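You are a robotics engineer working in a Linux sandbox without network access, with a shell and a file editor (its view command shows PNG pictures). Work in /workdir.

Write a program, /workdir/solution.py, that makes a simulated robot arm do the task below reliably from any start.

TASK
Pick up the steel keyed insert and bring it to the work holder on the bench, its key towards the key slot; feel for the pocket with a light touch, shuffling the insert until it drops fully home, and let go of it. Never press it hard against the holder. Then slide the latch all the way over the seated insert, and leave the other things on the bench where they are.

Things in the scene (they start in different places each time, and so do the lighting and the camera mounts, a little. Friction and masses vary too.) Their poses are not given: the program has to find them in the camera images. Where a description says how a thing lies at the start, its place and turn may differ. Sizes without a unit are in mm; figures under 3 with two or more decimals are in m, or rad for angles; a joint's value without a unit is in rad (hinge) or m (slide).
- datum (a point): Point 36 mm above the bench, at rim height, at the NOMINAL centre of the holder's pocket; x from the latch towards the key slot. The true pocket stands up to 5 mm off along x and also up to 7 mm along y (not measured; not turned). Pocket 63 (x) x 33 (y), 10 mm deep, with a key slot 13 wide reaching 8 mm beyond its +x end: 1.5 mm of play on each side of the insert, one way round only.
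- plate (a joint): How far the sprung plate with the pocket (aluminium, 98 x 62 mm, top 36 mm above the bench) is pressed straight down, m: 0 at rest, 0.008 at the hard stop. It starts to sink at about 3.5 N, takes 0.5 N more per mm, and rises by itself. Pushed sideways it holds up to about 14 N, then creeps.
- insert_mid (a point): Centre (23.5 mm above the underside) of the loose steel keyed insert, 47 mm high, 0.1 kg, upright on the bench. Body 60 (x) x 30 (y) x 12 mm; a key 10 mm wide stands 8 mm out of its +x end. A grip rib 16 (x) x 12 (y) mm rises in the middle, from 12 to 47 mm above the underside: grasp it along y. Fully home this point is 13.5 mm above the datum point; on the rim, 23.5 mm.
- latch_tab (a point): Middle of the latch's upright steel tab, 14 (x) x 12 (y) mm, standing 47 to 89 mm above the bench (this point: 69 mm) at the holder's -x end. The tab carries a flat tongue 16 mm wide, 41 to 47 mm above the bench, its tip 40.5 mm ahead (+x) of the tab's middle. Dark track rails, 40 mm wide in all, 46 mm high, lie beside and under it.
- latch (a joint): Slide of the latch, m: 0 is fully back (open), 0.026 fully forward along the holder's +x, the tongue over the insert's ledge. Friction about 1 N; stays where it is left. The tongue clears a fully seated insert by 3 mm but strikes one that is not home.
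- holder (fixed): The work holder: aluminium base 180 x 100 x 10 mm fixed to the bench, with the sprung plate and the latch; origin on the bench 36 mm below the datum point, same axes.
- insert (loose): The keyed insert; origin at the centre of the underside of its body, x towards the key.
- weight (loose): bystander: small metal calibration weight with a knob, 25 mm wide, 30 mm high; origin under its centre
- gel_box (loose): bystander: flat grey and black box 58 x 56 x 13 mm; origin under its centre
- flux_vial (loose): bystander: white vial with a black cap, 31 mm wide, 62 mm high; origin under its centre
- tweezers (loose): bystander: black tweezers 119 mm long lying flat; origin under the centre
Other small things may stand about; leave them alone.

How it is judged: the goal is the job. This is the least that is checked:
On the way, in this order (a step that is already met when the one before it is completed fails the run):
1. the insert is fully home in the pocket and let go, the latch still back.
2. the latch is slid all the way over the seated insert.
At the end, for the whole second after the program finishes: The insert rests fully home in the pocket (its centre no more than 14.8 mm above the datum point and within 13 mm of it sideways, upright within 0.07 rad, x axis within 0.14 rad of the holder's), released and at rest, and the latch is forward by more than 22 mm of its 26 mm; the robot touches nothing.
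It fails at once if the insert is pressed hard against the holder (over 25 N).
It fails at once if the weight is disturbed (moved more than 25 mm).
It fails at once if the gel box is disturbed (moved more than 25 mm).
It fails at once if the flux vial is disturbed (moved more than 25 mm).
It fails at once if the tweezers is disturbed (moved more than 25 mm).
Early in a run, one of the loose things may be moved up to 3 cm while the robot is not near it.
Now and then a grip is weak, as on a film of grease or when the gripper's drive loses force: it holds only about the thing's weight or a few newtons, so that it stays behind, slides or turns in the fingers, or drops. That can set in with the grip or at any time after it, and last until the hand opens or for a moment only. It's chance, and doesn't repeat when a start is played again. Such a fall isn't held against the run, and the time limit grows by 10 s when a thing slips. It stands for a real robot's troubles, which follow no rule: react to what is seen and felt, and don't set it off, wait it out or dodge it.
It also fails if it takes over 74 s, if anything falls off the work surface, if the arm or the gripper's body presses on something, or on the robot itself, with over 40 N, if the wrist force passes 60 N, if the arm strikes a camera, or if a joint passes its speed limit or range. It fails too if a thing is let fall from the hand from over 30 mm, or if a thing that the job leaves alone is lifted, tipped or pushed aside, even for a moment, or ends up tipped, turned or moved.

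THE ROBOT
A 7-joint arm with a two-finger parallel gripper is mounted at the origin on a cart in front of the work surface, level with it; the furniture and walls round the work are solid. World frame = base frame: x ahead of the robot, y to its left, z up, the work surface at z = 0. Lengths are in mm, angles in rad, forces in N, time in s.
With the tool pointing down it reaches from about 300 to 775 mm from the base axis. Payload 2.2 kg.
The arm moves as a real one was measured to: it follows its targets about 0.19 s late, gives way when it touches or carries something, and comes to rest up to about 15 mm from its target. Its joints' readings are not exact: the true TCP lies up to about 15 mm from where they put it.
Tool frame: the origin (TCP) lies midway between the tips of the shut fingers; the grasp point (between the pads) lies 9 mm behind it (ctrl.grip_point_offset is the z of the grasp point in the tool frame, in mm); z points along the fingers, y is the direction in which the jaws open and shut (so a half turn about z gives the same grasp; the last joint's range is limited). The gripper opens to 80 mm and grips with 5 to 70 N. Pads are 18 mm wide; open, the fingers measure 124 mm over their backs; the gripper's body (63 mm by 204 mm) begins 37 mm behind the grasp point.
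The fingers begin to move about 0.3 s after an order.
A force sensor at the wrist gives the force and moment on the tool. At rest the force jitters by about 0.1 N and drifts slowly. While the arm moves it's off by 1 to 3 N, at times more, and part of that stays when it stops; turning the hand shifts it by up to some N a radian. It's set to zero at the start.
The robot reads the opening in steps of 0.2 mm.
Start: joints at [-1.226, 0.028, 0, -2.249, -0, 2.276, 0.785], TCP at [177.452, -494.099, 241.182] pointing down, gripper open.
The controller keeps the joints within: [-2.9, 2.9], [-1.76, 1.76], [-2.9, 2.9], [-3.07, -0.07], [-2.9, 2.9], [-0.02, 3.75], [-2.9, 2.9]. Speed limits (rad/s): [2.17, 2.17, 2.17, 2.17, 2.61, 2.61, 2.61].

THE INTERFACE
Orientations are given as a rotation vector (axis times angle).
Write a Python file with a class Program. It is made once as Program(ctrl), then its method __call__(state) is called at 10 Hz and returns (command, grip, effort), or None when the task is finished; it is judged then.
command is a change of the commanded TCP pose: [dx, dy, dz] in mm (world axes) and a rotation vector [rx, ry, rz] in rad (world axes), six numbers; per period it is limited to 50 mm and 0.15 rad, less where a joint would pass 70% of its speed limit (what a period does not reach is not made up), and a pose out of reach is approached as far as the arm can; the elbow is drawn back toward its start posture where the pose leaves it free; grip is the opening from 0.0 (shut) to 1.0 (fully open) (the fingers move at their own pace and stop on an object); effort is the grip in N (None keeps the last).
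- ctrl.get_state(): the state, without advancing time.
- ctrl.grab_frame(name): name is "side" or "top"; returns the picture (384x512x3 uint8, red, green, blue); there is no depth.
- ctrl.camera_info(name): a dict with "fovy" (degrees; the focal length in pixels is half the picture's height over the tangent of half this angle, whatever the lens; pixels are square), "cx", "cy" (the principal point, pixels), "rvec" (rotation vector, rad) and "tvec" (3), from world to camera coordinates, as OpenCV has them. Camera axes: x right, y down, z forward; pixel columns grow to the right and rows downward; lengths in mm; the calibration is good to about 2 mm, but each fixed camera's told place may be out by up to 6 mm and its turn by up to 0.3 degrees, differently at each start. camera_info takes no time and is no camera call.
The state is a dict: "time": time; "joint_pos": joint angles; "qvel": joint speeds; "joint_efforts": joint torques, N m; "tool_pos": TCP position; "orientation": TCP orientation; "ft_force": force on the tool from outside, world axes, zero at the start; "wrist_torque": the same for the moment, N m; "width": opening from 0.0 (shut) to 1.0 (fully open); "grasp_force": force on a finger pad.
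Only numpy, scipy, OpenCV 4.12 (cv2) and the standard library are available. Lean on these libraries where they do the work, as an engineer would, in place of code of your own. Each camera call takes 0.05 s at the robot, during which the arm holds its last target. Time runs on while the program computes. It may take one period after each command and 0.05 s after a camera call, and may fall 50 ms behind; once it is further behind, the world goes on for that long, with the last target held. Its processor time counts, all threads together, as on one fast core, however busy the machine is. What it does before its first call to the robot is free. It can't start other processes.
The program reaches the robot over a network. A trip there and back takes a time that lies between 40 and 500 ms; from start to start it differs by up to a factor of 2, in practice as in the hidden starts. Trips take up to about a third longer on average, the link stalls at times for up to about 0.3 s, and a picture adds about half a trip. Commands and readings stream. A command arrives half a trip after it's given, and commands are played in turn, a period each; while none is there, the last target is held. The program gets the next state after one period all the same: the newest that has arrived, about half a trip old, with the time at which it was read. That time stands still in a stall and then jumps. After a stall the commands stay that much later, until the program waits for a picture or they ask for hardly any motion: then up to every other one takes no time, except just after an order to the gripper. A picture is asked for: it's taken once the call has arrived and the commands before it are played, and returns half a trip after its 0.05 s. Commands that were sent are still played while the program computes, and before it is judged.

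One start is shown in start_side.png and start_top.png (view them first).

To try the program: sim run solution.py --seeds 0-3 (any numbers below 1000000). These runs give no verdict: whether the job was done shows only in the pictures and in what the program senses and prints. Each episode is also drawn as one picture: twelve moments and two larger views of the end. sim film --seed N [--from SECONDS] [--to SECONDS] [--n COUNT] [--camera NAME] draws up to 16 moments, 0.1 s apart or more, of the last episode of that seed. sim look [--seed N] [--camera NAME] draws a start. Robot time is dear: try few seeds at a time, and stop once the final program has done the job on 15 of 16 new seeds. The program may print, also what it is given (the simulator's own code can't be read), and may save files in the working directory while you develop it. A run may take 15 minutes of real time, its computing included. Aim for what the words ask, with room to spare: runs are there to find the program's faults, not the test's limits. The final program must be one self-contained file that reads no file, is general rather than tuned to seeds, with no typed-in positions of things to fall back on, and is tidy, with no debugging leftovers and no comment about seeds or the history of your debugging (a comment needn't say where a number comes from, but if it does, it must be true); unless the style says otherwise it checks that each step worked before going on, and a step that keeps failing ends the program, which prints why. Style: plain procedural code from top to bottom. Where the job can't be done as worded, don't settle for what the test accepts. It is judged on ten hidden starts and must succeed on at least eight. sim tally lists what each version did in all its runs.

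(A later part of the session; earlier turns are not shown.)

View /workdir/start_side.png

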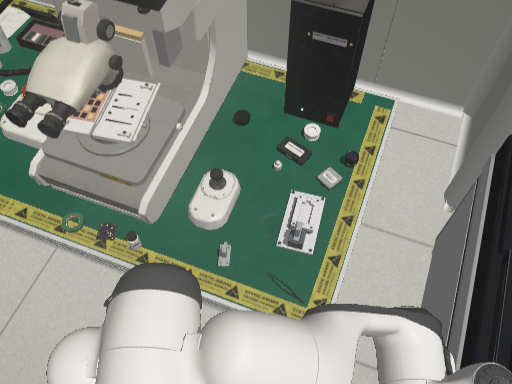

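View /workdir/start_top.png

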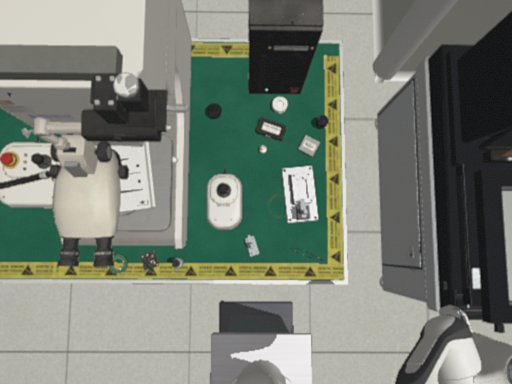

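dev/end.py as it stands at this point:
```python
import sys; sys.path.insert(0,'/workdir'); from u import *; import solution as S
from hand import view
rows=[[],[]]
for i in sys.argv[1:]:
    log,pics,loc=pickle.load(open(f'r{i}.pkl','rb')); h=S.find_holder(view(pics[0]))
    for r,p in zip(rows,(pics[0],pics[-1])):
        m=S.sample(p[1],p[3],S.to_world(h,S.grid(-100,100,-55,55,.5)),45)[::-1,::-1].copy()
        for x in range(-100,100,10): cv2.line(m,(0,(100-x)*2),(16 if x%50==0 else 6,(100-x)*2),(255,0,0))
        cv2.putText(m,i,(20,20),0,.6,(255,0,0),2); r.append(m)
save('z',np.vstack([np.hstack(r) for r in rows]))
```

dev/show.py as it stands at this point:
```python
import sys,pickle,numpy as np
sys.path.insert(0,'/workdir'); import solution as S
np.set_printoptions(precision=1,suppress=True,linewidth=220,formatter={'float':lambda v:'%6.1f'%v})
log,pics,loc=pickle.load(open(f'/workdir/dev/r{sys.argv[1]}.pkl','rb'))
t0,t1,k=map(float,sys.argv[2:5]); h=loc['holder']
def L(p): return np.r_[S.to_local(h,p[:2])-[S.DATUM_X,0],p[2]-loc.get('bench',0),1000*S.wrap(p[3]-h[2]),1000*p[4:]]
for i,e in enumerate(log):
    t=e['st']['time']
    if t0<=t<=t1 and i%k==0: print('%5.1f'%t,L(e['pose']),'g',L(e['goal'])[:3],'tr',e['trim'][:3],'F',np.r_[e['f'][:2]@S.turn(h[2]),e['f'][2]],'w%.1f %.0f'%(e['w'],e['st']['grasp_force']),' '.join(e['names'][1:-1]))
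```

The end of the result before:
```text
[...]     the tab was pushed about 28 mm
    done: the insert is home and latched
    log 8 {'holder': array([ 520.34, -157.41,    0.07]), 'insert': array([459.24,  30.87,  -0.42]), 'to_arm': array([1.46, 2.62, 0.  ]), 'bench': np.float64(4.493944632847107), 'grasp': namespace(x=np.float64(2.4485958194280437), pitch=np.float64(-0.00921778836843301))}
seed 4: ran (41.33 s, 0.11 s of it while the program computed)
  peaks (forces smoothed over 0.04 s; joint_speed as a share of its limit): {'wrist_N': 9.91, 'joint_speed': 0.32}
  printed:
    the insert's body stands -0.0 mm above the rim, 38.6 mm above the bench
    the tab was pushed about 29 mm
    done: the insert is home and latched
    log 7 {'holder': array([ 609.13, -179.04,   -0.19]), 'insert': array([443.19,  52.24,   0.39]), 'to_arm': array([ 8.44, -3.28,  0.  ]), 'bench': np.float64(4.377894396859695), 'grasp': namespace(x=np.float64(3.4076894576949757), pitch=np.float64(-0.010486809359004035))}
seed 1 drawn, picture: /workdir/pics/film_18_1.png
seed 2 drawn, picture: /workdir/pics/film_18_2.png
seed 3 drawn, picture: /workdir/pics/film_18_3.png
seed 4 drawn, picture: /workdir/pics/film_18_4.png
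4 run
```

```bash
cd /workdir/dev; python3 end.py 5 6 7 8; python3 show.py 8 5 33 3; python3 show.py 7 14 31 2
```

View /workdir/pics/z.png

```text
  5.2 [-164.4  205.2  100.0 -426.3    3.0   -9.9] g [-105.3  203.9   83.0] tr [   0.0    0.0    0.0] F [  -1.2   -0.5    0.4] w25.0 0 seat_insert:516 pick_from_bench:434 hover:415 move:279
  5.5 [-121.8  201.4   94.6 -429.2   -8.8   -5.8] g [ -70.2  201.9   74.3] tr [   0.0    0.0    0.0] F [  -0.0    0.0   -1.2] w25.0 0 seat_insert:516 pick_from_bench:434 hover:415 move:279
  5.8 [ -83.0  199.2   80.4 -433.8   -5.3    7.4] g [ -67.2  201.7   73.5] tr [   0.0    0.0    0.0] F [  -0.1   -0.1   -0.7] w25.0 0 seat_insert:516 pick_from_bench:434 hover:416 settle:297 wait:270
  6.1 [ -72.0  199.8   73.2 -433.8   -0.9    9.3] g [ -67.2  201.7   73.5] tr [   0.0    0.0    0.0] F [  -0.6    0.3   -0.4] w25.0 0 seat_insert:516 pick_from_bench:434 hover:416 settle:297 wait:270
  6.4 [ -71.6  199.7   72.9 -431.1   -3.0    4.7] g [ -67.2  201.7   73.5] tr [   3.1    1.7    0.4] F [  -0.8    0.3   -0.2] w25.0 0 seat_insert:516 pick_from_bench:434 hover:416 settle:302
  6.7 [ -68.7  200.3   74.2 -428.7   -9.6    2.1] g [ -67.2  201.7   73.5] tr [   2.9    2.0   -0.1] F [  -0.6    0.4   -0.1] w25.0 0 seat_insert:516 pick_from_bench:434 hover:416 settle:302
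  7.0 [ -68.4  200.3   74.0 -431.0   -9.4   -0.7] g [ -67.2  201.7   64.5] tr [   3.7    2.8   -0.1] F [  -0.2   -0.7   -0.0] w25.0 0 seat_insert:516 pick_from_bench:435 descend:315
  7.3 [ -69.2  200.7   68.7 -433.9   -0.3   -4.6] g [ -67.2  201.7   55.5] tr [   4.4    3.2   -0.1] F [  -0.3   -0.3   -0.3] w25.0 0 seat_insert:516 pick_from_bench:435 descend:315
  7.6 [ -69.9  201.1   59.8 -436.3   14.0  -10.5] g [ -67.2  201.7   46.5] tr [   5.8    3.5   -0.1] F [  -0.1   -0.4   -0.1] w25.0 0 seat_insert:516 pick_from_bench:435 descend:315
  7.9 [ -69.0  201.3   52.3 -437.8   13.5   -9.1] g [ -67.2  201.7   37.5] tr [   6.4    3.8   -0.1] F [  -0.1   -0.2    0.2] w25.0 0 seat_insert:516 pick_from_bench:435 descend:315
  8.2 [ -68.3  201.9   43.0 -439.1    8.1   -4.1] g [ -67.2  201.7   28.5] tr [   6.9    3.7   -0.1] F [  -0.1   -0.3   -0.3] w25.0 0 seat_insert:516 pick_from_bench:435 descend:315
  8.5 [ -67.8  202.0   34.2 -440.3    5.4   -1.9] g [ -67.2  201.7   19.5] tr [   7.2    3.6   -0.1] F [   0.1   -0.4   -0.3] w25.0 0 seat_insert:516 pick_from_bench:435 descend:315
  8.8 [ -67.4  202.2   25.4 -441.3    3.2   -0.3] g [ -67.2  201.7   10.5] tr [   7.2    3.4   -0.1] F [  -0.3   -0.0   -0.2] w25.0 0 seat_insert:516 pick_from_bench:435 descend:315
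  9.1 [ -67.3  202.3   16.5 -442.4    2.5    0.3] g [ -67.2  201.7    1.5] tr [   7.3    3.2   -0.1] F [   0.2   -0.6   -0.1] w25.0 0 seat_insert:516 pick_from_bench:435 descend:315
  9.4 [ -65.7  202.5   11.9 -443.0   -3.4    2.6] g [ -67.2  201.7   13.4] tr [   7.0    3.0   -0.1] F [  -2.0   -0.2    6.6] w25.0 3 seat_insert:516 pick_from_bench:441 wait:270
  9.7 [ -64.2  202.6   12.1 -444.9   -9.1    4.9] g [ -67.2  201.7   13.4] tr [   7.0    3.0   -0.1] F [  -0.3   -0.3    1.0] w25.0 1 seat_insert:516 pick_from_bench:441 wait:270
 10.0 [ -64.1  202.5   12.1 -446.0   -8.3    6.5] g [ -67.2  201.7   13.4] tr [   7.0    3.0   -0.1] F [  -0.3   -0.2    0.5] w25.0 0 seat_insert:516 pick_from_bench:442 grip:424 set_opening:349 wait:270
 10.3 [ -64.0  202.6   12.2 -446.1   -8.3    6.8] g [ -67.2  201.7   13.4] tr [   7.0    3.0   -0.1] F [   0.1    0.1    1.7] w18.9 2 seat_insert:516 pick_from_bench:442 grip:424 set_opening:349 wait:270
 10.6 [ -63.7  202.8   12.2 -446.0   -8.6    6.9] g [ -67.2  201.7   13.4] tr [   7.0    3.0   -0.1] F [  -0.7   -0.2    1.6] w11.8 13 seat_insert:516 pick_from_bench:442 grip:428 set_opening:349 wait:270
 10.9 [ -63.7  202.8   12.2 -446.0   -8.5    6.9] g [ -67.2  201.7   13.4] tr [   7.0    3.0   -0.1] F [  -0.7   -0.3    2.2] w11.8 13 seat_insert:516 pick_from_bench:442 grip:428 set_opening:349 wait:270
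 11.2 [ -63.5  203.3   12.3 -445.7   -8.6    7.2] g [ -67.2  201.7   13.4] tr [   7.0    3.0   -0.1] F [   0.0    0.1    0.7] w24.0 0 seat_insert:516 pick_from_bench:442 grip:428 set_opening:349 wait:270
 11.5 [ -63.5  203.4   12.3 -445.6   -8.6    7.2] g [ -67.2  201.7   22.5] tr [   7.0    3.0   -0.1] F [   0.0    0.0    0.6] w25.0 0 seat_insert:515 locate_insert:398 rise:359 move:279
 11.8 [ -62.9  203.2   13.0 -445.9   -9.8    8.2] g [ -67.2  201.7   57.0] tr [   7.0    3.0   -0.1] F [  -0.4   -0.0   -1.3] w25.0 0 seat_insert:515 locate_insert:398 rise:359 move:279
 12.1 [ -56.8  201.6   34.3 -446.5  -16.3    8.3] g [ -67.2  201.7   91.4] tr [   7.0    3.0   -0.1] F [   0.3   -0.4   -0.3] w25.0 0 seat_insert:515 locate_insert:398 rise:359 move:279
 12.4 [ -52.1  200.3   75.1 -446.9  -21.4    5.7] g [ -72.1  201.6  100.5] tr [   7.0    3.0   -0.1] F [   0.4   -0.3   -0.3] w25.0 0 seat_insert:515 locate_insert:399 move:279
 12.7 [ -55.4  200.7   95.8 -446.5  -24.4    5.5] g [-120.6  200.9  100.5] tr [   7.0    3.0   -0.1] F [   0.7   -0.1    0.2] w25.0 0 seat_insert:515 locate_insert:399 move:279
 13.0 [ -91.3  200.4   91.3 -446.4    6.2   -8.9] g [-155.2  200.4  100.5] tr [   7.0    3.0   -0.1] F [   0.7   -0.6   -0.0] w25.0 0 seat_insert:515 locate_insert:399 move:279
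 13.3 [-138.3  200.0   93.2 -446.0   11.4  -12.1] g [-155.2  200.4  100.5] tr [   7.0    3.0   -0.1] F [  -1.1   -0.5    0.7] w25.0 0 seat_insert:515 locate_insert:400 wait:270
 13.8 [-148.2  200.1   97.4 -445.8    4.4   -9.6] g [-155.2  200.4  107.5] tr [   7.0    3.0   -0.1] F [   0.3   -0.4   -0.3] w25.0 0 seat_insert:515 locate_insert:403 park_and_look:363 rise:359 move:279
 14.1 [-146.6  200.2  100.0 -445.9   -1.7   -6.5] g [-155.2  200.4  120.5] tr [   7.0    3.0   -0.1] F [  -0.6    0.2   -0.6] w25.0 0 seat_insert:515 locate_insert:403 park_and_look:363 rise:359 move:279
 14.4 [-143.2  199.8  112.8 -446.2  -18.1    0.3] g [-165.7  170.0  123.5] tr [   7.0    3.0   -0.1] F [   0.5   -0.2    0.1] w25.0 0 seat_insert:515 locate_insert:403 park_and_look:364 move:279
 14.7 [-151.0  180.3  116.7 -466.9  -16.3    2.4] g [-190.2   99.3  130.3] tr [   7.0    3.0   -0.1] F [  -0.2    0.9    0.3] w25.0 0 seat_insert:515 locate_insert:403 park_and_look:364 move:279
 15.0 [-171.8  112.7  122.4 -535.7  -10.9    9.1] g [-218.1   18.4  138.2] tr [   7.0    3.0   -0.1] F [  -0.4   -1.0   -1.1] w25.0 0 seat_insert:515 locate_insert:403 park_and_look:364 move:279
 15.3 [-203.0   30.7  131.4 -611.8  -15.8   12.0] g [-239.1  -42.3  144.1] tr [   7.0    3.0   -0.1] F [  -0.1   -0.6   -0.2] w25.0 0 seat_insert:515 locate_insert:403 park_and_look:364 move:279
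 15.6 [-229.1  -30.2  139.7 -670.7  -22.8   17.5] g [-244.0  -56.5  145.5] tr [   7.0    3.0   -0.1] F [   0.9   -0.7    0.2] w25.0 0 seat_insert:515 locate_insert:403 park_and_look:365 wait:270
 15.9 [-237.4  -51.1  144.8 -688.2  -27.9   17.4] g [-241.8  -53.3  145.2] tr [   7.0    3.0   -0.1] F [   0.3   -0.7   -0.0] w25.0 0 seat_insert:516 pick_from_bench:434 hover:414 move:279
 16.4 [-236.3  -49.4  144.3 -679.1  -26.3   12.3] g [-212.9  -12.2  141.1] tr [   7.0    3.0   -0.1] F [  -0.2   -1.0   -0.3] w25.0 0 seat_insert:516 pick_from_bench:434 hover:414 move:279
 16.7 [-215.4  -21.0  142.9 -634.9  -21.6    5.1] g [-164.3   57.0  134.3] tr [   7.0    3.0   -0.1] F [  -0.3   -1.3    0.4] w25.0 0 seat_insert:516 pick_from_bench:434 hover:414 move:279
 17.0 [-172.4   46.9  138.4 -578.8  -11.1    1.2] g [-112.8  130.3  127.0] tr [   7.0    3.0   -0.1] F [   0.5    0.5    0.8] w25.0 0 seat_insert:516 pick_from_bench:434 hover:414 move:279
 17.3 [-122.6  120.1  133.4 -518.5  -11.1   -3.3] g [ -75.5  183.4  121.7] tr [   7.0    3.0   -0.1] F [   0.5   -0.9   -1.9] w25.0 0 seat_insert:516 pick_from_bench:434 hover:414 move:279
 17.6 [ -82.1  177.3  126.2 -478.9  -11.0    5.2] g [ -66.9  195.7  117.0] tr [   7.0    3.0   -0.1] F [  -0.1    0.4    0.2] w25.0 0 seat_insert:516 pick_from_bench:434 hover:415 move:279
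 17.9 [ -67.0  196.2  118.8 -468.0   -3.9    9.2] g [ -66.9  195.7   85.7] tr [   7.0    3.0   -0.1] F [   0.0    0.5    0.1] w25.0 0 seat_insert:516 pick_from_bench:434 hover:415 move:279
 18.2 [ -67.7  196.4   96.0 -470.1    1.4   10.1] g [ -66.9  195.7   73.5] tr [   7.0    3.0   -0.1] F [   0.6   -1.4    0.2] w25.0 0 seat_insert:516 pick_from_bench:434 hover:416 settle:297 wait:270
 18.5 [ -68.5  196.2   73.3 -471.0    9.1    8.5] g [ -66.9  195.7   73.5] tr [   7.0    3.0   -0.1] F [   0.2   -0.2   -0.8] w25.0 0 seat_insert:516 pick_from_bench:434 hover:416 settle:297 wait:270
 18.8 [ -66.2  196.3   73.6 -469.8    5.9    8.5] g [ -66.9  195.7   67.5] tr [   6.7    2.6   -0.1] F [  -0.1    0.1    0.1] w25.0 0 seat_insert:516 pick_from_bench:435 descend:315
 19.1 [ -66.0  196.0   71.8 -471.3    2.8    5.6] g [ -66.9  195.7   58.5] tr [   6.3    2.5   -0.1] F [   0.1   -0.4    0.7] w25.0 0 seat_insert:516 pick_from_bench:435 descend:315
 19.4 [ -67.2  196.2   62.6 -471.7    2.6    3.4] g [ -66.9  195.7   49.5] tr [   6.6    2.2   -0.1] F [  -0.4   -0.8    0.7] w25.0 0 seat_insert:516 pick_from_bench:435 descend:315
 19.7 [ -68.0  195.7   53.5 -471.7    1.7    1.8] g [ -66.9  195.7   40.5] tr [   7.2    2.4   -0.1] F [  -0.1   -0.3    0.8] w25.0 0 seat_insert:516 pick_from_bench:435 descend:315
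 20.0 [ -67.4  195.8   44.9 -471.6    0.8    1.1] g [ -66.9  195.7   31.5] tr [   7.3    2.3   -0.1] F [  -0.6   -0.1    0.7] w25.0 0 seat_insert:516 pick_from_bench:435 descend:315
 20.3 [ -67.1  195.7   36.0 -471.5    0.7    0.5] g [ -66.9  195.7   22.5] tr [   7.5    2.3   -0.1] F [  -0.3   -0.6    0.3] w25.0 0 seat_insert:516 pick_from_bench:435 descend:315
 20.6 [ -67.0  195.7   27.1 -471.2    0.4   -0.0] g [ -66.9  195.7   13.5] tr [   7.4    2.3   -0.1] F [   0.2   -0.1    0.5] w25.0 0 seat_insert:516 pick_from_bench:435 descend:315
 20.9 [ -66.9  195.7   18.2 -470.7    0.2   -0.5] g [ -66.9  195.7    4.5] tr [   7.4    2.3   -0.1] F [  -0.1   -0.6    0.4] w25.0 0 seat_insert:516 pick_from_bench:435 descend:315
 21.1 [ -65.7  195.7   12.0 -470.2   -3.5    1.0] g [ -66.9  195.7   13.5] tr [   7.4    2.3   -0.1] F [  -2.5   -0.1    8.5] w25.0 4 seat_insert:516 pick_from_bench:441 wait:270
 21.5 [ -64.3  195.8   12.2 -469.8   -8.2    2.8] g [ -66.9  195.7   13.5] tr [   7.4    2.3   -0.1] F [  -0.1   -0.4    0.8] w25.0 0 seat_insert:516 pick_from_bench:441 wait:270
 21.8 [ -64.2  195.6   12.3 -469.8   -8.5    2.6] g [ -66.9  195.7   13.5] tr [   7.4    2.3   -0.1] F [  -0.0   -0.4    0.5] w25.0 0 seat_insert:516 pick_from_bench:442 grip:424 set_opening:349 wait:270
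 22.1 [ -64.2  195.7   12.3 -469.2   -8.9    2.1] g [ -66.9  195.7   13.5] tr [   7.4    2.3   -0.1] F [  -0.0   -0.2    0.4] w15.0 0 seat_insert:516 pick_from_bench:442 grip:424 set_opening:349 wait:270
 22.4 [ -64.1  195.8   12.3 -468.7   -9.2    1.6] g [ -66.9  195.7   13.5] tr [   7.4    2.3   -0.1] F [  -0.3   -0.1    0.9] w11.8 10 seat_insert:516 pick_from_bench:442 grip:424 set_opening:352
 22.7 [ -64.1  195.8   12.3 -468.3   -9.4    1.2] g [ -66.9  195.7   13.5] tr [   7.4    2.3   -0.1] F [  -0.2   -0.1    0.9] w11.8 9 seat_insert:516 pick_from_bench:442 grip:428 set_opening:349 wait:270
 23.0 [ -64.1  195.6   12.3 -468.3   -9.7    0.7] g [ -66.9  195.7   13.5] tr [   7.4    2.3   -0.1] F [  -0.0   -0.3    0.8] w21.6 0 seat_insert:516 pick_from_bench:442 grip:428 set_opening:349 wait:270
 23.3 [ -64.1  195.4   12.3 -468.4   -9.9    0.2] g [ -66.9  195.7   15.9] tr [   7.4    2.3   -0.1] F [   0.1   -0.2    0.7] w25.0 0 seat_insert:515 locate_insert:398 rise:359 move:279
 23.6 [ -63.7  195.4   12.5 -468.1  -10.6    0.2] g [ -66.9  195.7   44.1] tr [   7.4    2.3   -0.1] F [   0.3   -0.1    0.4] w25.0 0 seat_insert:515 locate_insert:398 rise:359 move:279
 23.9 [ -57.9  195.1   27.1 -468.3  -21.0    4.0] g [ -66.9  195.7   81.7] tr [   7.4    2.3   -0.1] F [  -0.2    0.4   -0.5] w25.0 0 seat_insert:515 locate_insert:398 rise:359 move:279
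 24.2 [ -51.6  194.3   67.9 -468.5  -25.4    1.4] g [ -66.9  195.7  100.5] tr [   7.4    2.3   -0.1] F [  -0.2   -0.8    0.3] w25.0 0 seat_insert:515 locate_insert:398 rise:359 move:279
 24.4 [ -53.3  194.1   94.3 -468.3  -29.2    0.3] g [-101.5  195.6  100.5] tr [   7.4    2.3   -0.1] F [   0.2   -0.8    0.9] w25.0 0 seat_insert:515 locate_insert:399 move:279
 24.8 [ -80.9  194.1   92.0 -467.9   -5.2  -12.2] g [-150.0  195.5  100.5] tr [   7.4    2.3   -0.1] F [   0.5   -1.2    0.5] w25.0 0 seat_insert:515 locate_insert:399 move:279
 25.1 [-130.8  194.2   92.2 -467.4    6.9  -18.2] g [-154.9  195.5  100.5] tr [   7.4    2.3   -0.1] F [  -0.7    0.9    0.5] w25.0 0 seat_insert:515 locate_insert:400 wait:270
 25.4 [-147.6  194.2   97.1 -467.2    0.4  -15.1] g [-154.9  195.5  102.6] tr [   7.4    2.3   -0.1] F [   0.1   -0.4    0.5] w25.0 0 seat_insert:515 locate_insert:403 park_and_look:363 rise:359 move:279
 25.8 [-147.4  194.2   97.8 -467.2   -1.4  -14.2] g [-154.9  195.5  118.4] tr [   7.4    2.3   -0.1] F [  -0.0   -0.1    0.2] w25.0 0 seat_insert:515 locate_insert:403 park_and_look:363 rise:359 move:279
 26.1 [-142.9  194.1  108.6 -467.4  -19.8   -5.6] g [-159.8  181.5  121.9] tr [   7.4    2.3   -0.1] F [   0.2    0.7   -0.3] w25.0 0 seat_insert:515 locate_insert:403 park_and_look:364 move:279
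 26.4 [-146.2  187.3  116.2 -483.8  -23.7   -3.0] g [-180.9  122.0  127.8] tr [   7.4    2.3   -0.1] F [   0.8    0.5    0.4] w25.0 0 seat_insert:515 locate_insert:403 park_and_look:364 move:279
 26.7 [-162.9  135.5  119.6 -537.2  -17.0    1.0] g [-208.9   42.7  135.7] tr [   7.4    2.3   -0.1] F [   0.2    0.5    0.8] w25.0 0 seat_insert:515 locate_insert:403 park_and_look:364 move:279
 27.0 [-191.1   53.8  128.9 -602.9  -20.0    1.7] g [-233.5  -26.7  142.6] tr [   7.4    2.3   -0.1] F [   1.1   -1.3    0.2] w25.0 0 seat_insert:515 locate_insert:403 park_and_look:364 move:279
 27.3 [-222.0  -14.8  136.4 -660.7  -25.9    7.1] g [-244.0  -56.5  145.5] tr [   7.4    2.3   -0.1] F [  -0.9    0.3   -0.4] w25.0 0 seat_insert:515 locate_insert:403 park_and_look:364 move:279
 27.6 [-235.8  -49.6  143.9 -687.1  -33.1    8.5] g [-244.0  -56.5  145.5] tr [   7.4    2.3   -0.1] F [   0.5   -1.0   -0.1] w25.0 0 seat_insert:515 locate_insert:403 park_and_look:365 wait:270
 28.0 [-236.8  -51.8  144.4 -684.3  -33.5    4.9] g [-225.5  -30.6  142.9] tr [   7.4    2.3   -0.1] F [  -0.3   -0.4    0.4] w25.0 0 seat_insert:516 pick_from_bench:434 hover:414 move:279
 28.3 [-224.6  -36.2  143.9 -650.6  -31.8   -1.4] g [-181.5   31.1  136.7] tr [   7.4    2.3   -0.1] F [  -1.0   -0.4    1.5] w25.0 0 seat_insert:516 pick_from_bench:434 hover:414 move:279
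 28.6 [-188.0   20.5  139.7 -605.5  -21.1   -5.4] g [-128.9  104.7  129.3] tr [   7.4    2.3   -0.1] F [   0.2   -0.2   -0.2] w25.0 0 seat_insert:516 pick_from_bench:434 hover:414 move:279
 28.9 [-137.9   93.8  135.3 -549.7  -19.4  -10.1] g [ -84.8  166.3  123.1] tr [   7.4    2.3   -0.1] F [  -0.5   -0.8   -0.5] w25.0 0 seat_insert:516 pick_from_bench:434 hover:414 move:279
 29.2 [ -92.3  157.8  128.5 -505.7  -21.7   -6.1] g [ -66.3  192.2  120.5] tr [   7.4    2.3   -0.1] F [   0.4    0.8    1.0] w25.0 0 seat_insert:516 pick_from_bench:434 hover:414 move:279
 29.5 [ -67.2  190.3  121.3 -487.4  -19.0    2.3] g [ -66.3  192.2   97.0] tr [   7.4    2.3   -0.1] F [  -0.0    0.2    0.6] w25.0 0 seat_insert:516 pick_from_bench:434 hover:415 move:279
< truncated lines 81-85 >
...nsert:516 pick_from_bench:435 descend:315
 31.3 [ -67.4  192.1   56.3 -489.9   -0.3   -1.4] g [ -66.3  192.2   43.5] tr [   7.1    2.5   -0.1] F [   0.1    0.3    0.1] w25.0 0 seat_insert:516 pick_from_bench:435 descend:315
 31.6 [ -67.1  192.1   47.8 -489.8   -0.6   -1.0] g [ -66.3  192.2   34.5] tr [   7.3    2.6   -0.1] F [  -0.0    0.0    0.4] w25.0 0 seat_insert:516 pick_from_bench:435 descend:315
 31.9 [ -66.6  192.1   38.9 -489.8   -0.3   -1.0] g [ -66.3  192.2   25.5] tr [   7.4    2.6   -0.1] F [   0.0   -0.1   -0.1] w25.0 0 seat_insert:516 pick_from_bench:435 descend:315
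 32.2 [ -66.5  192.1   30.0 -489.7   -0.2   -0.9] g [ -66.3  192.2   16.5] tr [   7.5    2.7   -0.1] F [  -0.1   -0.1    0.0] w25.0 0 seat_insert:516 pick_from_bench:435 descend:315
 32.5 [ -66.3  192.1   21.2 -489.5   -0.1   -0.9] g [ -66.3  192.2    7.5] tr [   7.4    2.7   -0.1] F [  -0.5   -0.1   -0.0] w25.0 0 seat_insert:516 pick_from_bench:435 descend:315
 32.8 [ -66.3  192.1   12.6 -489.4   -0.1   -0.9] g [ -66.3  192.2   -1.5] tr [   7.4    2.7   -0.1] F [  -0.4    0.4    0.5] w25.0 0 seat_insert:516 pick_from_bench:435 descend:315
 14.1 [  -7.4   26.9   79.7   50.9 -141.6   72.8] g [  13.6   10.7   81.3] tr [   6.2    3.7   -0.3] F [  -1.2   -0.3   -1.5] w11.5 60 seat_insert:522
 14.2 [   6.9   16.6   79.6   18.6 -148.1   77.6] g [  13.6   10.7   81.3] tr [   6.2    3.7   -0.3] F [  -0.7   -1.1   -1.9] w11.5 60 seat_insert:522
 14.4 [  12.5   13.1   78.7    6.2 -149.9   79.5] g [  13.6   10.7   81.3] tr [   6.2    3.7   -0.3] F [  -1.0   -1.1   -1.4] w11.5 60 seat_insert:522
 14.7 [  13.3   13.1   78.3    2.7 -149.8   80.2] g [  13.6   10.7   81.3] tr [   6.2    2.8    0.7] F [  -1.4   -0.6   -1.3] w11.5 60 seat_insert:522
 14.8 [  13.4   13.9   78.4    0.8 -149.4   82.6] g [  13.6   10.7   81.3] tr [   6.0    1.6    1.8] F [  -1.4   -1.0   -1.4] w11.5 60 seat_insert:522
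 15.1 [  13.2   13.5   79.4   -2.2 -141.1   90.9] g [  13.6   10.7   81.3] tr [   6.0    1.1    1.9] F [  -1.2   -1.1   -1.8] w11.5 60 seat_insert:522
 15.2 [  13.7   11.5   80.8   -7.1 -137.1   97.6] g [  13.6   10.7   76.5] tr [   5.9    1.2    1.9] F [   0.1    0.1    0.0] w11.5 60 seat_insert:524
 15.4 [  13.6   11.6   80.2   -8.5 -136.3  100.8] g [  13.6   10.7   71.7] tr [   5.8    0.9    1.9] F [  -0.2    0.4    0.7] w11.5 60 seat_insert:524
 15.7 [  12.7   12.8   75.9   -8.5 -130.8  104.4] g [  13.6   10.7   66.9] tr [   6.1   -0.2    1.9] F [   0.0    0.4    0.2] w11.5 60 seat_insert:524
 15.8 [  12.2   12.5   71.0   -7.3 -125.3  105.4] g [  13.6   10.7   62.1] tr [   6.5   -0.6    1.9] F [  -0.7    0.1    0.2] w11.5 60 seat_insert:524
 16.0 [  12.0   11.8   67.7   -5.7 -121.8  104.9] g [  13.6   10.7   57.3] tr [   6.9   -0.7    1.9] F [  -0.2    0.0   -0.2] w11.5 60 seat_insert:524
 16.2 [  11.5   11.4   61.8   -2.8 -115.5  105.2] g [  13.6   10.7   52.5] tr [   7.5   -1.1    1.9] F [  -0.8   -0.2   -0.0] w11.5 60 seat_insert:524
 16.5 [  11.4   11.4   57.3   -1.1 -113.0  105.3] g [  13.6   10.7   47.7] tr [   8.2   -1.4    1.9] F [  -0.1    0.1    0.3] w11.5 60 seat_insert:524
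 16.6 [  12.2   11.1   53.0   -0.5 -117.9  103.5] g [  13.6    9.0   44.7] tr [   8.3   -1.5    1.9] F [  -0.4    0.1    3.0] w11.5 60 seat_insert:524
 16.9 [  14.0   10.3   53.3   -0.2 -125.6  101.9] g [  13.6    5.6   44.3] tr [   8.3   -1.5    1.9] F [  -0.4    0.2    3.8] w11.5 60 seat_insert:524
 17.1 [  14.5    8.8   52.6   -1.5 -128.2  101.8] g [  13.6    2.5   44.1] tr [   8.3   -1.5    1.9] F [  -0.1    0.8    4.2] w11.5 60 seat_insert:524
 17.2 [  14.9    5.6   52.4   -4.2 -129.1  101.5] g [  13.6   -0.6   43.9] tr [   8.3   -1.5    1.9] F [   0.2    0.1    3.9] w11.5 60 seat_insert:524
 17.4 [  15.1    2.4   52.2   -6.6 -129.5  101.1] g [  13.6   -3.6   43.6] tr [   8.3   -1.5    1.9] F [   0.1    0.6    3.6] w11.5 60 seat_insert:524
 17.6 [  15.1   -0.4   51.9   -8.5 -129.7  100.7] g [  13.6   -6.6   43.3] tr [   8.3   -1.5    1.9] F [   0.1    0.5    3.9] w11.5 60 seat_insert:524
 17.9 [  15.2   -3.3   51.6   -8.8 -130.2  100.4] g [  13.6   -9.6   43.0] tr [   8.3   -1.5    1.9] F [  -0.3    0.6    4.0] w11.5 60 seat_insert:524
 18.1 [  14.3   -6.4   48.9   -5.6 -128.3   99.7] g [  13.6  -12.6   42.1] tr [   8.3   -1.5    1.9] F [  -0.8    0.5    4.0] w11.5 60 seat_insert:524
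 18.2 [  14.9   -7.7   49.3   -3.6 -130.4  101.2] g [  13.6  -15.4   41.9] tr [   8.3   -1.5    1.9] F [  -1.2    1.5    3.7] w11.5 60 seat_insert:524
 18.4 [  14.9   -7.8   49.3   -3.0 -131.0  103.4] g [  13.6  -17.4   41.6] tr [   8.3   -1.5    1.9] F [  -1.5    2.7    3.9] w11.5 60 seat_insert:524
 18.6 [  14.9   -7.9   49.3   -2.3 -131.3  105.1] g [  13.6  -18.8   41.3] tr [   8.3   -1.5    1.9] F [  -1.0    3.2    3.9] w11.5 60 seat_insert:524
 18.9 [  14.9   -8.0   49.1   -1.5 -131.2  105.3] g [  11.6  -18.6   41.0] tr [   8.3   -1.5    1.9] F [  -1.2    4.0    3.9] w11.5 60 seat_insert:524
 19.1 [  14.9   -8.0   48.9   -0.6 -131.0  105.1] g [   7.6  -17.2   40.8] tr [   8.3   -1.5    1.9] F [  -0.8    4.1    4.1] w11.5 60 seat_insert:524
 19.2 [  14.9   -8.0   48.8    0.4 -131.0  104.6] g [   3.6  -15.8   40.6] tr [   8.3   -1.5    1.9] F [  -1.0    4.0    4.1] w11.5 60 seat_insert:524
 19.4 [  14.8   -7.9   48.6    1.3 -131.9  103.8] g [  -0.2  -14.5   40.5] tr [   8.3   -1.5    1.9] F [  -0.2    3.7    4.1] w11.5 60 seat_insert:524
 19.6 [  14.3   -7.7   47.4    1.9 -136.8  101.5] g [  -3.3  -13.3   40.4] tr [   8.3   -1.5    1.9] F [   0.6    3.7    4.6] w11.5 60 seat_insert:524
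 19.9 [  13.0   -7.5   45.7    2.4 -139.2   99.6] g [  -6.4  -12.5   40.6] tr [   8.3   -1.5    1.9] F [   0.4    2.7    5.2] w11.5 60 seat_insert:524
 20.1 [  11.5   -7.4   44.5    2.9 -138.8   98.6] g [  -9.5  -11.8   41.0] tr [   8.3   -1.5    1.9] F [   0.8    2.6    5.5] w11.5 60 seat_insert:524
 20.2 [   9.1   -7.4   44.6    2.8 -137.1   98.4] g [ -12.5  -11.3   41.5] tr [   8.3   -1.5    1.9] F [   0.5    2.7    5.7] w11.5 60 seat_insert:524
 20.4 [   6.0   -7.3   44.8    2.3 -134.7   98.4] g [ -15.5  -10.9   42.0] tr [   8.3   -1.5    1.9] F [   0.9    2.7    5.4] w11.5 60 seat_insert:524
 20.6 [   2.7   -7.3   44.8    1.6 -132.7   98.4] g [ -18.4  -10.8   42.3] tr [   8.3   -1.5    1.9] F [   0.4    2.3    5.1] w11.5 60 seat_insert:524
 20.9 [  -0.9   -6.9   44.4    1.4 -129.6   99.0] g [ -21.5  -10.9   42.4] tr [   8.3   -1.5    1.9] F [   0.7    1.0    4.2] w11.5 60 seat_insert:524
 21.1 [  -2.3   -7.0   44.0    0.3 -131.9   98.7] g [ -23.8  -10.9   42.3] tr [   8.3   -1.5    1.9] F [   2.6    2.1    3.9] w11.5 60 seat_insert:524
 21.2 [  -2.5   -7.0   44.9   -0.7 -138.1   98.0] g [ -25.0  -10.8   42.1] tr [   8.3   -1.5    1.9] F [   4.0    2.1    3.6] w11.5 60 seat_insert:524
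 21.4 [  -2.6   -7.0   45.0   -1.4 -141.3   97.9] g [ -25.3  -10.8   41.6] tr [   8.3   -1.5    1.9] F [   5.2    2.0    3.2] w11.5 60 seat_insert:524
 21.6 [  -2.6   -7.0   45.0   -1.5 -141.3   98.2] g [ -25.2  -10.8   41.1] tr [   8.3   -1.5    1.9] F [   5.2    2.0    3.0] w11.5 60 seat_insert:524
 21.9 [  -2.6   -7.0   45.0   -1.5 -141.3   98.2] g [ -25.1  -10.7   40.5] tr [   8.3   -1.5    1.9] F [   5.1    2.1    3.3] w11.5 60 seat_insert:524
 22.1 [  -2.6   -7.0   45.0   -1.5 -141.3   98.2] g [ -25.0  -10.6   40.0] tr [   8.3   -1.5    1.9] F [   5.3    2.0    3.4] w11.5 60 seat_insert:524
 22.2 [  -2.6   -7.0   45.0   -1.1 -141.3   98.0] g [ -24.8  -10.5   39.5] tr [   8.3   -1.5    1.9] F [   5.3    2.4    3.4] w11.5 60 seat_insert:524
 22.4 [  -2.6   -6.9   45.0   -0.5 -141.3   97.7] g [ -24.6  -10.3   38.9] tr [   8.3   -1.5    1.9] F [   5.2    2.4    3.1] w11.5 60 seat_insert:524
 22.6 [  -2.6   -6.9   45.0   -0.0 -141.3   97.4] g [ -24.5  -10.1   38.4] tr [   8.3   -1.5    1.9] F [   5.1    2.2    3.0] w11.5 60 seat_insert:524
 22.9 [  -2.6   -6.9   45.0    0.4 -141.3   97.2] g [ -24.4  -10.0   37.8] tr [   8.3   -1.5    1.9] F [   5.0    2.2    3.1] w11.5 60 seat_insert:524
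 23.1 [  -2.6   -6.9   45.0    0.6 -141.3   97.0] g [ -24.3   -9.9   37.2] tr [   8.3   -1.5    1.9] F [   5.1    2.2    3.3] w11.5 60 seat_insert:524
 23.2 [  -2.6   -6.9   45.0    0.8 -141.3   96.9] g [ -21.8   -9.0   35.8] tr [   8.3   -1.5    1.9] F [   5.1    2.0    3.3] w11.5 60 seat_insert:524
 23.4 [  -2.7   -6.9   45.0    5.9 -139.8   94.3] g [ -18.6   -7.9   34.4] tr [   8.3   -1.5    1.9] F [   7.6    2.3    2.9] w11.5 60 seat_insert:524
 23.6 [  -2.6   -6.6   44.8    9.9 -126.7   88.2] g [ -14.5   -7.5   32.3] tr [   8.3   -1.5    1.9] F [   6.7    0.7    1.9] w11.5 60 seat_insert:524
 23.9 [  -2.2   -6.5   43.9   11.1 -102.2   76.4] g [ -11.6   -7.5   30.7] tr [   8.3   -1.5    1.9] F [   5.0    0.3    3.8] w11.5 60 seat_insert:524
 24.1 [  -1.9   -6.4   42.5   12.8  -75.1   60.9] g [  -9.9   -7.8   29.6] tr [   8.3   -1.5    1.9] F [   3.5    0.7    4.2] w11.5 60 seat_insert:524
 24.2 [  -1.6   -6.3   40.6   14.2  -49.5   45.8] g [  -9.1   -7.9   28.6] tr [   8.3   -1.5    1.9] F [   2.3    0.5    4.4] w11.5 60 seat_insert:524
 24.4 [  -1.4   -6.2   39.4   15.1  -26.8   31.3] g [  -7.8   -3.9   28.5] tr [   8.3   -1.5    1.9] F [   1.5    0.6    4.7] w11.5 60 seat_insert:524
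 24.6 [  -1.1   -5.8   38.4   24.4   -9.9   17.8] g [  -7.2   -3.8   28.7] tr [   8.3   -1.5    1.9] F [   0.2   -0.2    5.2] w11.5 60 seat_insert:524
 24.8 [  -1.0   -5.4   38.1   36.1   -5.9   11.0] g [  -7.2   -7.7   29.0] tr [   8.3   -1.5    1.9] F [  -0.3   -0.6    5.2] w11.5 60 seat_insert:524
 25.1 [  -0.9   -5.6   38.2   35.2   -4.8   10.7] g [  -7.4   -9.9   29.2] tr [   8.3   -1.5    1.9] F [  -0.3    1.0    4.9] w11.5 60 seat_insert:524
 25.2 [  -0.6   -6.6   38.5   14.0   -5.1    8.2] g [  -7.5   -6.7   29.5] tr [   8.3   -1.5    1.9] F [  -0.3    1.8    4.9] w11.5 60 seat_insert:524
 25.4 [  -0.5   -6.7   38.6    4.5   -4.9    6.2] g [  -7.6   -2.2   29.6] tr [   8.3   -1.5    1.9] F [  -0.2    0.5    5.0] w11.5 60 seat_insert:524
 25.6 [  -0.5   -6.4   38.6    9.8   -4.6    3.0] g [  -7.6   -2.4   29.8] tr [   8.3   -1.5    1.9] F [   0.0   -0.9    4.7] w11.5 60 seat_insert:524
 25.9 [  -0.3   -4.6   38.6   26.5   -4.0   -2.1] g [  -7.6   -6.8   30.0] tr [   8.3   -1.5    1.9] F [   0.2   -2.0    5.2] w11.5 60 seat_insert:524
 26.1 [  -0.3   -5.0   38.6   26.6   -3.9   -2.8] g [  -7.4   -9.3   30.3] tr [   8.3   -1.5    1.9] F [   0.3    0.9    5.0] w11.5 60 seat_insert:524
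 26.2 [  -0.5   -6.4   38.6   15.7   -3.7   -4.0] g [  -7.1   -6.2   30.5] tr [   8.3   -1.5    1.9] F [   0.3    1.3    4.8] w11.5 60 seat_insert:524
 26.4 [  -0.5   -6.6   38.6    8.1   -3.7   -4.2] g [  -7.1   -6.2   30.5] tr [   8.3   -1.5    1.9] F [   0.1    1.5    4.6] w11.5 60 seat_insert:525 let_go:501 touch_with_opening:494 set_opening:349 wait:270
 26.6 [  -0.5   -6.5   38.6    8.2   -3.8   -4.2] g [  -7.1   -6.2   30.5] tr [   8.3   -1.5    1.9] F [   0.2    1.0    4.7] w11.5 60 seat_insert:525 let_go:501 touch_with_opening:494 set_opening:349 wait:270
 26.9 [  -0.4   -5.4   38.6    9.9   -3.8   -4.2] g [  -7.1   -6.2   30.5] tr [   8.3   -1.5    1.9] F [  -0.3    3.3    4.5] w19.8 2 seat_insert:525 let_go:501 touch_with_opening:494 set_opening:349 wait:270
 27.1 [  -0.2   -3.5   38.6   12.8   -3.7   -4.2] g [  -7.1   -6.2   30.5] tr [   8.3   -1.5    1.9] F [  -1.4    2.6    5.1] w25.0 2 seat_insert:525 let_go:501 touch_with_opening:494 set_opening:352
 27.3 [  -0.2   -3.5   38.6   12.8   -3.7   -4.2] g [  -7.9   -4.2   30.8] tr [   8.3   -1.5    1.9] F [  -1.2    3.1    5.1] w25.0 2 seat_insert:525 let_go:501 touch_with_opening:495 lean_until_stopped:334 lean:326
 27.4 [  -0.2   -3.5   38.6   12.9   -3.7   -4.2] g [  -8.7   -2.3   31.1] tr [   8.3   -1.5    1.9] F [  -1.1    2.4    5.0] w25.0 2 seat_insert:525 let_go:501 touch_with_opening:495 lean_until_stopped:334 lean:326
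 27.6 [  -0.2   -3.4   38.6   13.0   -3.7   -4.2] g [  -8.7   -2.3   31.1] tr [   8.3   -1.5    1.9] F [  -1.2    2.0    5.0] w25.0 2 seat_insert:525 let_go:502 touch_with_opening:494 set_opening:349 wait:270
 27.9 [  -0.2   -3.4   38.6   12.4   -3.7   -4.2] g [  -8.7   -2.3   31.1] tr [   8.3   -1.5    1.9] F [  -0.9    1.5    4.9] w25.0 2 seat_insert:525 let_go:502 touch_with_opening:494 set_opening:349 wait:270
 28.1 [  -0.1   -2.2   38.6   13.3   -3.7   -4.2] g [  -8.7   -2.3   31.1] tr [   8.3   -1.5    1.9] F [  -0.2    3.0    4.4] w33.4 2 seat_insert:525 let_go:502 touch_with_opening:494 set_opening:349 wait:270
 28.2 [   0.1   -0.5   38.6   13.9   -3.8   -4.1] g [  -8.7   -2.3   31.1] tr [   8.3   -1.5    1.9] F [  -0.6    2.8    4.5] w40.8 2 seat_insert:525 let_go:502 touch_with_opening:494 set_opening:352
 28.4 [   0.1   -0.4   38.6   13.7   -3.8   -4.1] g [  -9.0   -0.3   31.1] tr [   8.3   -1.5    1.9] F [  -0.5    3.0    4.7] w41.0 2 seat_insert:525 let_go:502 touch_with_opening:495 lean_until_stopped:334 lean:326
 28.6 [   0.1   -0.4   38.6   11.1   -3.8   -4.1] g [  -9.2    1.5   31.2] tr [   8.3   -1.5    1.9] F [  -0.0    2.3    4.8] w41.0 2 seat_insert:525 let_go:502 touch_with_opening:495 lean_until_stopped:334 lean:326
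 28.9 [   0.1   -0.3   38.6    6.5   -3.8   -4.1] g [  -9.2    1.5   40.0] tr [   8.3   -1.5    1.9] F [   1.0    1.3    4.5] w41.0 2 push_latch:543 rise:359 move:279
 29.1 [   0.1   -0.3   38.6    4.9   -3.9   -4.1] g [  -9.2    1.5   61.0] tr [   8.3   -1.5    1.9] F [   1.0    1.3    4.6] w41.0 2 push_latch:543 rise:359 move:279
 29.2 [   2.0   -0.3   42.8    3.6  -10.2   -4.7] g [  -9.2    1.5   86.1] tr [   8.3   -1.5    1.9] F [  -0.6   -0.5    0.3] w41.0 0 push_latch:543 rise:359 move:279
 29.4 [   5.5   -0.7   57.1    3.5  -19.9   -5.7] g [  -9.2    1.5  107.2] tr [   8.3   -1.5    1.9] F [   0.2    1.0    1.4] w41.0 0 push_latch:543 rise:359 move:279
 29.6 [   7.9   -0.9   84.4    3.3  -22.4   -5.9] g [  -9.2    1.5  116.0] tr [   8.3   -1.5    1.9] F [   0.5    0.8    1.1] w41.0 0 push_latch:543 rise:359 move:279
 29.9 [   7.7   -0.9  106.7    3.2  -23.5   -6.0] g [ -22.0    1.3  116.0] tr [   8.3   -1.5    1.9] F [   0.8    0.2    2.4] w41.0 0 push_latch:545 move:279
 30.1 [   4.7   -0.6  113.6    3.1  -21.9   -5.9] g [ -51.5    0.9  116.0] tr [   8.3   -1.5    1.9] F [   0.7    0.2    2.0] w41.0 0 push_latch:545 move:279
 30.2 [ -11.8    0.6  109.7    2.7    1.7   -3.7] g [ -84.2    0.4  116.0] tr [   8.3   -1.5    1.9] F [   0.5    0.8    0.9] w32.6 0 push_latch:545 move:279
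 30.4 [ -39.2    0.6  108.5   -1.4   15.3   -2.8] g [-107.0    0.1  116.0] tr [   8.3   -1.5    1.9] F [   1.1    0.5    1.0] w13.0 0 push_latch:545 move:279
 30.6 [ -70.7    0.0  109.7   -7.6   21.1   -2.4] g [-110.5    0.0  116.0] tr [   8.3   -1.5    1.9] F [  -0.0    0.6    1.5] w0.5 0 push_latch:546 settle:297 wait:270
 30.9 [ -93.1    0.5  111.9  -11.0   23.0   -1.9] g [-110.5    0.0  116.0] tr [   8.3   -1.5    1.9] F [  -0.9    0.5    1.5] w0.5 0 push_latch:546 settle:297 wait:270
```

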